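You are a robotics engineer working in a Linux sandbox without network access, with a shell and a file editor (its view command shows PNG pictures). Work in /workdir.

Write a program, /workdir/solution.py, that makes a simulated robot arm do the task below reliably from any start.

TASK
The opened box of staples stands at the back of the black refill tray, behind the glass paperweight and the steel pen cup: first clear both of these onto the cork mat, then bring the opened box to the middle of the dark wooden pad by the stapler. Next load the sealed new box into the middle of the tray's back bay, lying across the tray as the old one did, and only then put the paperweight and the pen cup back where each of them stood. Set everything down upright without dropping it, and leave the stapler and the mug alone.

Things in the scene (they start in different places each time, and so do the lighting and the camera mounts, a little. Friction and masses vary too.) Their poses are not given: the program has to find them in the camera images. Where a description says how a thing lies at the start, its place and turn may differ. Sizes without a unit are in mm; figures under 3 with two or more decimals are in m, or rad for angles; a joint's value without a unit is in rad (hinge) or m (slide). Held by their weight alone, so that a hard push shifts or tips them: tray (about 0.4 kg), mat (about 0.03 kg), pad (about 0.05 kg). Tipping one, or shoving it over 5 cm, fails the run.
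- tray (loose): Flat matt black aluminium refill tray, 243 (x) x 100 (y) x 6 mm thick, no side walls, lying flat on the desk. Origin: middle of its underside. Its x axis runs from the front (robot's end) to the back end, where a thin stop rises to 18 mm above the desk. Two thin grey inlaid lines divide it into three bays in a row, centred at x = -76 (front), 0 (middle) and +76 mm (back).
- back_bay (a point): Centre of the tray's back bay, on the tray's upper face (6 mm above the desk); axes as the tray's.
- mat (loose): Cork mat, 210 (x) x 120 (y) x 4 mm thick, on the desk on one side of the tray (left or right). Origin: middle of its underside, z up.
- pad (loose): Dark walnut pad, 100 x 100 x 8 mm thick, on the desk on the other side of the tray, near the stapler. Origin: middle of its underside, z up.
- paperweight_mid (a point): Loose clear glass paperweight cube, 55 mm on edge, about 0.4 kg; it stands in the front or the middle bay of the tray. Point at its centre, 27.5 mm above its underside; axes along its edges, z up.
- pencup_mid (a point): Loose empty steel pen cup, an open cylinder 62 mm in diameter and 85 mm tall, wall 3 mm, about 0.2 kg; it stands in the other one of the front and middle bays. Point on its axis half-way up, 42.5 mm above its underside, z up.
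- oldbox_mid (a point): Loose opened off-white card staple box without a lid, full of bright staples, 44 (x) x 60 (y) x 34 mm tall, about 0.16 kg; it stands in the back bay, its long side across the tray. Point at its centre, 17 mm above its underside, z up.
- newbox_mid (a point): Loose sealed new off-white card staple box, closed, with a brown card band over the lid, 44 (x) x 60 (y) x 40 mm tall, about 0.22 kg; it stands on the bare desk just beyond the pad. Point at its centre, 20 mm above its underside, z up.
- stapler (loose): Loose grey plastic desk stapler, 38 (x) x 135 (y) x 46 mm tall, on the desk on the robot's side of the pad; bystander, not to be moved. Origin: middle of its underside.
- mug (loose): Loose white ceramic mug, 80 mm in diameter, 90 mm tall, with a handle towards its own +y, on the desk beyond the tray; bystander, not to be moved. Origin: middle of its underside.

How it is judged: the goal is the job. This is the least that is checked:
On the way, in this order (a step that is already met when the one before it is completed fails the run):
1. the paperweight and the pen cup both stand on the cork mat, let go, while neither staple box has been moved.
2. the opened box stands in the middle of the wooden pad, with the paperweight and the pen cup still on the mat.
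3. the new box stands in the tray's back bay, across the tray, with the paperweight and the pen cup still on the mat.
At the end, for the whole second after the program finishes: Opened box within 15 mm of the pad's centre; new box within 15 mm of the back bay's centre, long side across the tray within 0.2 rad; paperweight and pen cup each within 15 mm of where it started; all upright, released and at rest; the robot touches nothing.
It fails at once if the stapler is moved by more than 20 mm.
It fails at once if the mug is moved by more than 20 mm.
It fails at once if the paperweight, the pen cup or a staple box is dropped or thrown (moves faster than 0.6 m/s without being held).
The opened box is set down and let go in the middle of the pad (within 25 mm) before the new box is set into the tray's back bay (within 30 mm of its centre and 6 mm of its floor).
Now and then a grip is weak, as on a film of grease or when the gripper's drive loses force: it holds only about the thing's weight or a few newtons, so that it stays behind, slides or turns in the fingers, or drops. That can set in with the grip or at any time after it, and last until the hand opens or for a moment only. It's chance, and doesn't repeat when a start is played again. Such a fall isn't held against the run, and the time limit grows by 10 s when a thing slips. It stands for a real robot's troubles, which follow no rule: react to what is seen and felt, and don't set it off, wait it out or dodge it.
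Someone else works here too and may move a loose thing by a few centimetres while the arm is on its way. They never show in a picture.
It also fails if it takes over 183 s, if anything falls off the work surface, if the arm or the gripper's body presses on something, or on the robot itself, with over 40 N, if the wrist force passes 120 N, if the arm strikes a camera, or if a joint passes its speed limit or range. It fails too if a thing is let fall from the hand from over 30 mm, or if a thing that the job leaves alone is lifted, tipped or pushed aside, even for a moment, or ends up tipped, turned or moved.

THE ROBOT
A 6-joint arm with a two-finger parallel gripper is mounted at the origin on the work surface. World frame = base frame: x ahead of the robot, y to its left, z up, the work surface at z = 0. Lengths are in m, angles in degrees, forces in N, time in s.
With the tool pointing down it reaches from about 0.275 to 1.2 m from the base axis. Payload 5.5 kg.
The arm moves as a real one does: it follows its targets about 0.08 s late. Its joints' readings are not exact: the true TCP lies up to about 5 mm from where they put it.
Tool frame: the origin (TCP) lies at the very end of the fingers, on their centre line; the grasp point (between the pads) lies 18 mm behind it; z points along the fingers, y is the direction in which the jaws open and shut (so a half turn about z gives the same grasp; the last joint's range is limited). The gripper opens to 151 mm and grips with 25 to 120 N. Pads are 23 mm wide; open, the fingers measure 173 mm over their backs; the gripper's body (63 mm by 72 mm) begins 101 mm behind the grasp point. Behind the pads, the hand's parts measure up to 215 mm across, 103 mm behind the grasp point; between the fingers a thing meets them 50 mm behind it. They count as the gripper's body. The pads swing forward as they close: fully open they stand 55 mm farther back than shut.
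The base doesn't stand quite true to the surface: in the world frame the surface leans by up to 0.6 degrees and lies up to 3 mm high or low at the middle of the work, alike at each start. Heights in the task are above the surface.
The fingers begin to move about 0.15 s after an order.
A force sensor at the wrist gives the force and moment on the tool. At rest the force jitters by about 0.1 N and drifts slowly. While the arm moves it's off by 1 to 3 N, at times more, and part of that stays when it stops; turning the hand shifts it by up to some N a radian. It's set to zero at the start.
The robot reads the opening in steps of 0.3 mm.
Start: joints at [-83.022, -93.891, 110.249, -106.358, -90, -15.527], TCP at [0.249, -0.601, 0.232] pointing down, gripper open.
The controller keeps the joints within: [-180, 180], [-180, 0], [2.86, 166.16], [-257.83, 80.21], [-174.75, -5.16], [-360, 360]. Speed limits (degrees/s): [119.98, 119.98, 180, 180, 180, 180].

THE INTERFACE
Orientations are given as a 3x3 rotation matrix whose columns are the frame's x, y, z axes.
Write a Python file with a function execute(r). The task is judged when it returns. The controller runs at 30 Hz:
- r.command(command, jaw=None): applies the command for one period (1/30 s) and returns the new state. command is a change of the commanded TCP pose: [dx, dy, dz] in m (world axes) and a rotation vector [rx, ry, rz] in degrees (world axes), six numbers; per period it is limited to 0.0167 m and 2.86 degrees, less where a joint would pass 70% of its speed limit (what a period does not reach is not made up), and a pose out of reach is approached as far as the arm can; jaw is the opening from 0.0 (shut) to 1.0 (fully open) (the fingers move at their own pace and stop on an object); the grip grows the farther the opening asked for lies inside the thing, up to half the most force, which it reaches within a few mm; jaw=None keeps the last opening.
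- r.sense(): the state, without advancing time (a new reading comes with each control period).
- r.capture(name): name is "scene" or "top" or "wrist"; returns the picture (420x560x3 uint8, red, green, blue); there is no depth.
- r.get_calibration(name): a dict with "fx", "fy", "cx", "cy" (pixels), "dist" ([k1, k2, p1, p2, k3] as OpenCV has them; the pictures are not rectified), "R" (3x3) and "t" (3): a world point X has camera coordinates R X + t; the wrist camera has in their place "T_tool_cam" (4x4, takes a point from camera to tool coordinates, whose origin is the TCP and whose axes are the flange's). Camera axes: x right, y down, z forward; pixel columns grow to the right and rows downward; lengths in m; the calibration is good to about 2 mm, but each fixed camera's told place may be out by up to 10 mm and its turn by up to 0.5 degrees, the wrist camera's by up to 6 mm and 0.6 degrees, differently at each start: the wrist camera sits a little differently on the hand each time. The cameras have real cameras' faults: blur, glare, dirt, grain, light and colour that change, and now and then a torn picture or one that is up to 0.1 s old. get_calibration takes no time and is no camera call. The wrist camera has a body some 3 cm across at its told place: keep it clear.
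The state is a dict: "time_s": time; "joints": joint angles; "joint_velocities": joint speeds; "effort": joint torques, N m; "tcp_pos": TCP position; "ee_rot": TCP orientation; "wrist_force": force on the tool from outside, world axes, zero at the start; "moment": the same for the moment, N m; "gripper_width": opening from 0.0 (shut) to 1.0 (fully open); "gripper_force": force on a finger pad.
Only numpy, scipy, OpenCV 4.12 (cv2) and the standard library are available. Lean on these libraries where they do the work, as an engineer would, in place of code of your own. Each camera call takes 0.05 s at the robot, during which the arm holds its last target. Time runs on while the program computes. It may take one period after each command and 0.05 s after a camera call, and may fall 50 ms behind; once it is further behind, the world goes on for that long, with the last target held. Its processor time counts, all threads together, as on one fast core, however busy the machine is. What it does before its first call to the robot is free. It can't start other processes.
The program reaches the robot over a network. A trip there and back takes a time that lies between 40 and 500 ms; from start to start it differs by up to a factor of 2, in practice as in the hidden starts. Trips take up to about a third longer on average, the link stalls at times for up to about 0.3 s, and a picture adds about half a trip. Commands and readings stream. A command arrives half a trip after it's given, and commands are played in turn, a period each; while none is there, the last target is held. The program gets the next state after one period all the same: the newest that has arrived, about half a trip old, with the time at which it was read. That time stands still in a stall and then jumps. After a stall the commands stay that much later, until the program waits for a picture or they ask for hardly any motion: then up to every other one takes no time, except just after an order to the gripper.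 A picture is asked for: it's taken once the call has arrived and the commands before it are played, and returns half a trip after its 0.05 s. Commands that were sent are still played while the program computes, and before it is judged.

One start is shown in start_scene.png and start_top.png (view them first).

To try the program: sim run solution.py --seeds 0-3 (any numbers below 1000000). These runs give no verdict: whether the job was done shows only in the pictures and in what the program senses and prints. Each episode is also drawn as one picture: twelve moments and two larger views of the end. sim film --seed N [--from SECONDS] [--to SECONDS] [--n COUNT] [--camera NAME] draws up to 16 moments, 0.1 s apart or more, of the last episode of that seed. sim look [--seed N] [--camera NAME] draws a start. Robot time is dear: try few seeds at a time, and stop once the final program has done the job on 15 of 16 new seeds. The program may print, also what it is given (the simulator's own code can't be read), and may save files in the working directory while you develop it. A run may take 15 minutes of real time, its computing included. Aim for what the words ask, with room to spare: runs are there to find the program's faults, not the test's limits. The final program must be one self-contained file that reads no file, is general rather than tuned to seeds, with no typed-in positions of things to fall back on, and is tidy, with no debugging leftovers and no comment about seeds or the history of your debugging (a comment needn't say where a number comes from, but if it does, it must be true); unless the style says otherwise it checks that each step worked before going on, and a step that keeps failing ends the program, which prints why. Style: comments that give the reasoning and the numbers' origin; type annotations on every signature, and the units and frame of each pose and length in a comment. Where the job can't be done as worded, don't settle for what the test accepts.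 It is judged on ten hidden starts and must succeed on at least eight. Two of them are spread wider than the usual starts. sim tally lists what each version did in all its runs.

View /workdir/start_scene.png

View /workdir/start_top.png

```bash
cd /workdir; ls -la; sim --help; sim run --help; sim look --help; sim film --help; nproc; python3 -V
```

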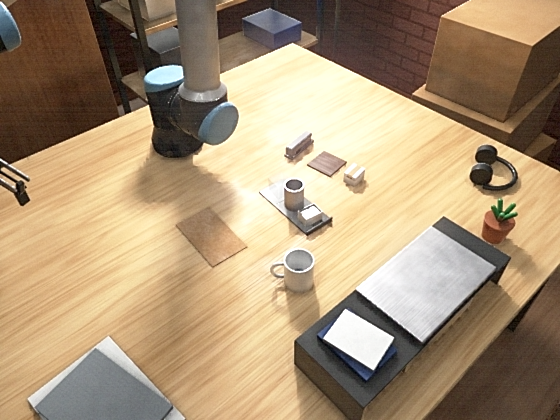

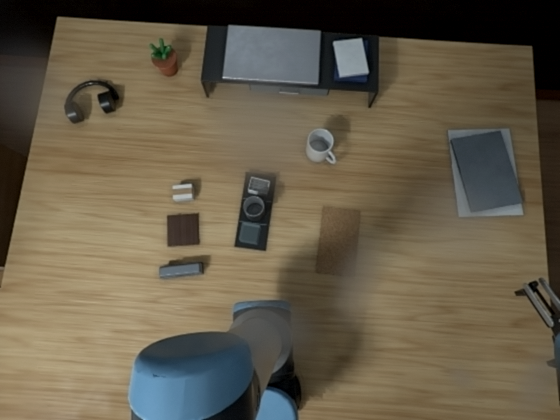

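```text
total 640
drwxr-xr-x  3 agent agent   4096 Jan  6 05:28 .
drwxr-xr-x 23 root  root    4096 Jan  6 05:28 ..
drwxr-xr-x  2 agent agent   4096 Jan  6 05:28 pics
-rw-r--r--  1 agent agent 389461 Jan  1  1970 start_scene.png
-rw-r--r--  1 agent agent 246993 Jan  1  1970 start_top.png
usage: sim [-h] {run,look,film,tally} ...

positional arguments:
  {run,look,film,tally}

options:
  -h, --help            show this help message and exit
usage: sim run [-h] [--seeds SEEDS] [--film] program

positional arguments:
  program

options:
  -h, --help     show this help message and exit
  --seeds SEEDS
  --film
usage: sim look [-h] [--seed SEED] [--camera CAMERA]

options:
  -h, --help       show this help message and exit
  --seed SEED
  --camera CAMERA
usage: sim film [-h] [--seed SEED] [--from START] [--to STOP] [--n N]
                [--camera CAMERA]

options:
  -h, --help       show this help message and exit
  --seed SEED
  --from START
  --to STOP
  --n N
  --camera CAMERA
4
Python 3.13.15
```

```bash
cd /workdir; for s in 0 1 2 3 4 5; do sim look --seed $s --camera top; done; sim look --seed 0 --camera wrist; sim look --seed 1; ls pics; sim tally
```

```text
picture: /workdir/pics/look_1.png
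picture: /workdir/pics/look_2.png
picture: /workdir/pics/look_3.png
picture: /workdir/pics/look_4.png
picture: /workdir/pics/look_5.png
picture: /workdir/pics/look_6.png
picture: /workdir/pics/look_7.png
picture: /workdir/pics/look_8.png
look_1.png
look_2.png
look_3.png
look_4.png
look_5.png
look_6.png
look_7.png
look_8.png
no runs yet
```

```bash
cd /workdir; python3 -c "
import cv2,numpy as np
im=[cv2.imread(f'pics/look_{i}.png') for i in range(1,9)]
print([i.shape for i in im])
cv2.imwrite('m.png',np.vstack([np.hstack(im[0:3]),np.hstack(im[3:6])]))
"
```

View /workdir/m.png

View /workdir/pics/look_7.png

```text
[(420, 560, 3), (420, 560, 3), (420, 560, 3), (420, 560, 3), (420, 560, 3), (420, 560, 3), (420, 560, 3), (420, 560, 3)]
```

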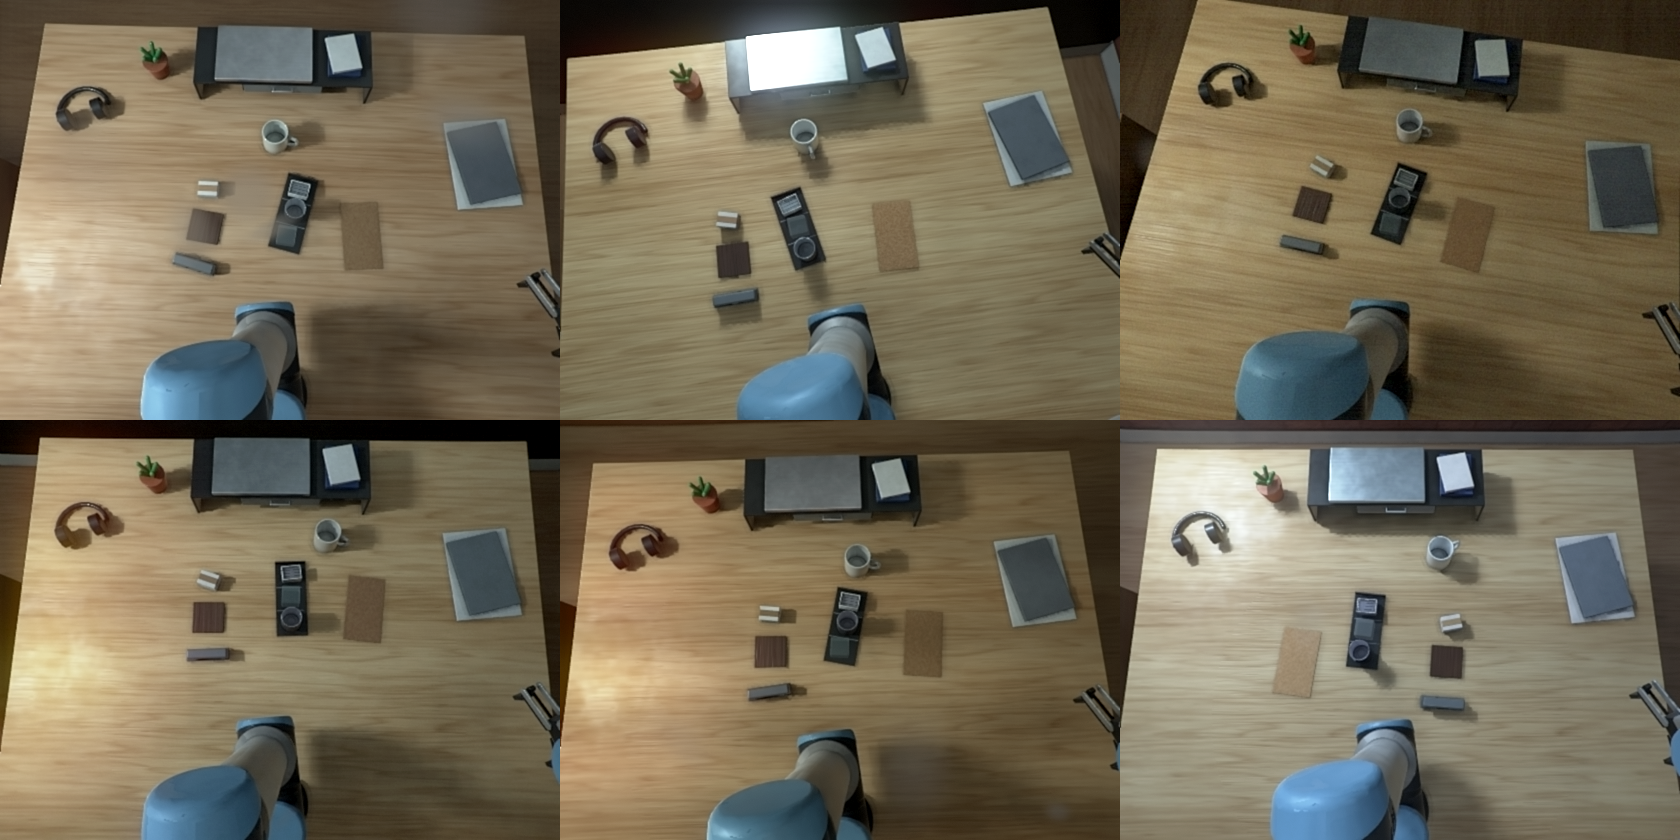

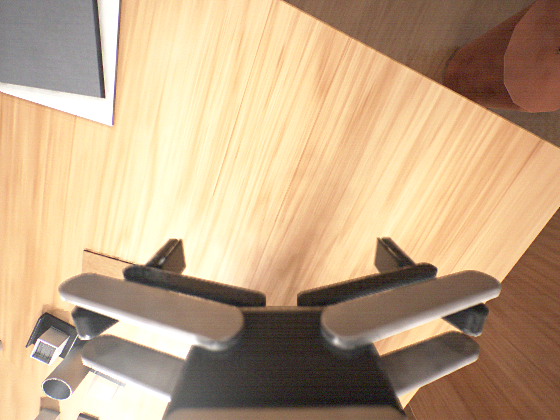

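```bash
cd /workdir; mkdir -p d; cat > probe.py <<'E'
import numpy as np, cv2, pickle, time, os
from scipy.spatial.transform import Rotation as Rot
def execute(r):
    np.set_printoptions(precision=4,suppress=True,linewidth=150)
    s=r.sense(); print(s)
    cal={n:r.get_calibration(n) for n in ('top','scene','wrist')}
    print(cal)
    log=[]
    def cap(n):
        t0=r.sense()['time_s']; im=r.capture(n); s=r.sense(); log.append((n,im,s)); print('cap',n,t0,s['time_s'],s['tcp_pos'])
    cap('top');cap('top');cap('scene');cap('wrist')
    pickle.dump((cal,log),open('d/probe0.pk','wb'))
    for j in (0.7,0.4,0.0,1.0):
        for i in range(45):
            s=r.command([0]*6,j)
            if i%3==0: print(j,round(s['time_s'],3),round(s['gripper_width'],4),s['gripper_force'],s['tcp_pos'])
        cap('wrist')
    pickle.dump((cal,log),open('d/probe0.pk','wb'))
E
sim run probe.py --seeds 0
```

```text
seed 0: ran (8.83 s)
  peaks (forces smoothed over 0.04 s; joint_speed as a share of its limit): {'wrist_N': 0.37, 'joint_speed': 0.0}
  printed:
    {'time_s': 0.0, 'joints': array([ -83.0217,  -93.8906,  110.2487, -106.3581,  -90.0001,  -15.5273]), 'joint_velocities': array([ 0.0544, -0.03  , -0.0423, -0.0991,  0.023 , -0.01  ]), 'effort': array([  0.1436, -40.8475, -47.1984,  -4.5344,   0.0112,   0.0015]), 'tcp_pos': array([ 0.2488, -0.6005,  0.232 ]), 'ee_rot': array([[ 0.3828, -0.9238, -0.    ],
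           [-0.9238, -0.3828, -0.    ],
           [ 0.    ,  0.    , -1.    ]]), 'wrist_force': array([0., 0., 0.]), 'moment': array([-0.    , -0.0005,  0.0003]), 'gripper_force': 0.0, 'gripper_width': 0.9995888594164458}
    {'top': {'fx': 383.55333333333334, 'fy': 383.55333333333334, 'cx': 279.5, 'cy': 209.5, 'dist': array([-0.05,  0.06,  0.  ,  0.  ,  0.  ]), 'R': array([[ 0.0201, -0.9998,  0.0071],
           [-0.98  , -0.0211, -0.198 ],
           [ 0.1981, -0.0029, -0.9802]]), 't': array([-0.0135,  0.5386,  1.112 ])}, 'scene': {'fx': 467.80125, 'fy': 467.80125, 'cx': 279.5, 'cy': 209.5, 'dist': array([0., 0., 0., 0., 0.]), 'R': array([[ 0.6305,  0.7762,  0.003 ],
           [ 0.5388, -0.4349, -0.7215],
           [-0.5588,  0.4565, -0.6924]]), 't': array([-0.3292, -0.2394,  1.7519])}, 'wrist': {'fx': 235.89999999999998, 'fy': 252.31499999999997, 'cx': 279.22, 'cy': 208.38, 'dist': array([0., 0., 0., 0., 0.]), 'T_tool_cam': array([[-0.0007, -0.946 , -0.3241,  0.0879],
           [ 1.    , -0.0013,  0.0014,  0.0019],
           [-0.0017, -0.3241,  0.946 , -0.2217],
           [ 0.    ,  0.    ,  0.    ,  1.    ]])}}
    cap top 0.0 0.1333 [ 0.2488 -0.6005  0.232 ]
    cap top 0.1333 0.3583 [ 0.2488 -0.6005  0.232 ]
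    cap scene 0.3583 0.55 [ 0.2488 -0.6005  0.232 ]
    cap wrist 0.55 0.7167 [ 0.2488 -0.6005  0.232 ]
    0.7 0.717 0.9996 0.0 [ 0.2488 -0.6005  0.232 ]
    0.7 0.858 0.9996 0.0 [ 0.2488 -0.6005  0.232 ]
    0.7 0.958 0.9996 0.0 [ 0.2488 -0.6005  0.232 ]
    0.7 1.058 0.9395 0.0 [ 0.2488 -0.6005  0.232 ]
    0.7 1.15 0.8588 0.0 [ 0.2488 -0.6005  0.232 ]
    0.7 1.258 0.7385 0.0 [ 0.2488 -0.6005  0.232 ]
    0.7 1.358 0.7007 0.0 [ 0.2488 -0.6005  0.232 ]
    0.7 1.458 0.7007 0.0 [ 0.2488 -0.6005  0.232 ]
    0.7 1.558 0.7007 0.0 [ 0.2488 -0.6005  0.232 ]
    0.7 1.667 0.7007 0.0 [ 0.2488 -0.6005  0.232 ]
    0.7 1.758 0.7007 0.0 [ 0.2488 -0.6005  0.232 ]
    0.7 1.858 0.7007 0.0 [ 0.2488 -0.6005  0.232 ]
    0.7 1.958 0.7007 0.0 [ 0.2488 -0.6005  0.232 ]
    0.7 2.058 0.7007 0.0 [ 0.2488 -0.6005  0.232 ]
    0.7 2.167 0.7007 0.0 [ 0.2488 -0.6005  0.232 ]
    cap wrist 2.225 2.4167 [ 0.2488 -0.6005  0.232 ]
    0.4 2.45 0.7007 0.0 [ 0.2488 -0.6005  0.232 ]
    0.4 2.558 0.7007 0.0 [ 0.2488 -0.6005  0.232 ]
    0.4 2.65 0.7007 0.0 [ 0.2488 -0.6005  0.232 ]
    0.4 2.742 0.6149 0.0 [ 0.2488 -0.6005  0.232 ]
    0.4 2.85 0.4998 0.0 [ 0.2488 -0.6005  0.232 ]
    0.4 2.958 0.4019 0.0 [ 0.2488 -0.6005  0.232 ]
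    0.4 3.05 0.4002 0.0 [ 0.2488 -0.6005  0.232 ]
    0.4 3.15 0.4002 0.0 [ 0.2488 -0.6005  0.232 ]
    0.4 3.25 0.4002 0.0 [ 0.2488 -0.6005  0.232 ]
    0.4 3.333 0.4002 0.0 [ 0.2488 -0.6005  0.232 ]
    0.4 3.45 0.4002 0.0 [ 0.2488 -0.6005  0.232 ]
    0.4 3.558 0.4002 0.0 [ 0.2488 -0.6005  0.232 ]
    0.4 3.658 0.4002 0.0 [ 0.2488 -0.6005  0.232 ]
    0.4 3.75 0.4002 0.0 [ 0.2488 -0.6005  0.232 ]
    0.4 3.85 0.4002 0.0 [ 0.2488 -0.6005  0.232 ]
    cap wrist 3.9083 4.1083 [ 0.2488 -0.6005  0.232 ]
    0.0 4.142 0.4002 0.0 [ 0.2488 -0.6005  0.232 ]
    0.0 4.242 0.4002 0.0 [ 0.2488 -0.6005  0.232 ]
    0.0 4.342 0.4002 0.0 [ 0.2488 -0.6005  0.232 ]
    0.0 4.442 0.3229 0.0 [ 0.2488 -0.6005  0.232 ]
    0.0 4.542 0.2164 0.0 [ 0.2488 -0.6005  0.232 ]
    0.0 4.625 0.1288 0.0 [ 0.2488 -0.6005  0.232 ]
    0.0 4.742 0.0069 0.0 [ 0.2488 -0.6005  0.232 ]
    0.0 4.833 0.0 0.0 [ 0.2488 -0.6005  0.232 ]
    0.0 4.942 0.0 0.0 [ 0.2488 -0.6005  0.232 ]
    0.0 5.05 -0.0 0.0 [ 0.2488 -0.6005  0.232 ]
    0.0 5.142 0.0 0.0 [ 0.2488 -0.6005  0.232 ]
    0.0 5.242 -0.0 0.0 [ 0.2488 -0.6005  0.232 ]
    0.0 5.35 -0.0 0.0 [ 0.2488 -0.6005  0.232 ]
    0.0 5.442 -0.0 0.0 [ 0.2488 -0.6005  0.232 ]
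    0.0 5.542 0.0 0.0 [ 0.2488 -0.6005  0.232 ]
    cap wrist 5.6167 5.8 [ 0.2488 -0.6005  0.232 ]
    1.0 5.833 -0.0 0.0 [ 0.2488 -0.6005  0.232 ]
    1.0 5.942 0.0 0.0 [ 0.2488 -0.6005  0.232 ]
    1.0 6.025 0.0 0.0 [ 0.2488 -0.6005  0.232 ]
    1.0 6.133 0.0945 0.0 [ 0.2488 -0.6005  0.232 ]
    1.0 6.233 0.2009 0.0 [ 0.2488 -0.6005  0.232 ]
    1.0 6.333 0.3074 0.0 [ 0.2488 -0.6005  0.232 ]
    1.0 6.433 0.4139 0.0 [ 0.2488 -0.6005  0.232 ]
    1.0 6.533 0.5187 0.0 [ 0.2488 -0.6005  0.232 ]
    1.0 6.642 0.6338 0.0 [ 0.2488 -0.6005  0.232 ]
    1.0 6.725 0.7231 0.0 [ 0.2488 -0.6005  0.232 ]
    1.0 6.825 0.8278 0.0 [ 0.2488 -0.6005  0.232 ]
    1.0 6.942 0.936 0.0 [ 0.2488 -0.6005  0.232 ]
    1.0 7.042 0.9979 0.0 [ 0.2488 -0.6005  0.232 ]
    1.0 7.125 0.9996 0.0 [ 0.2488 -0.6005  0.232 ]
    1.0 7.233 0.9996 0.0 [ 0.2488 -0.6005  0.232 ]
    cap wrist 7.2917 7.4917 [ 0.2488 -0.6005  0.232 ]
seed 0 drawn, picture: /workdir/pics/film_1_0.png
1 run
```

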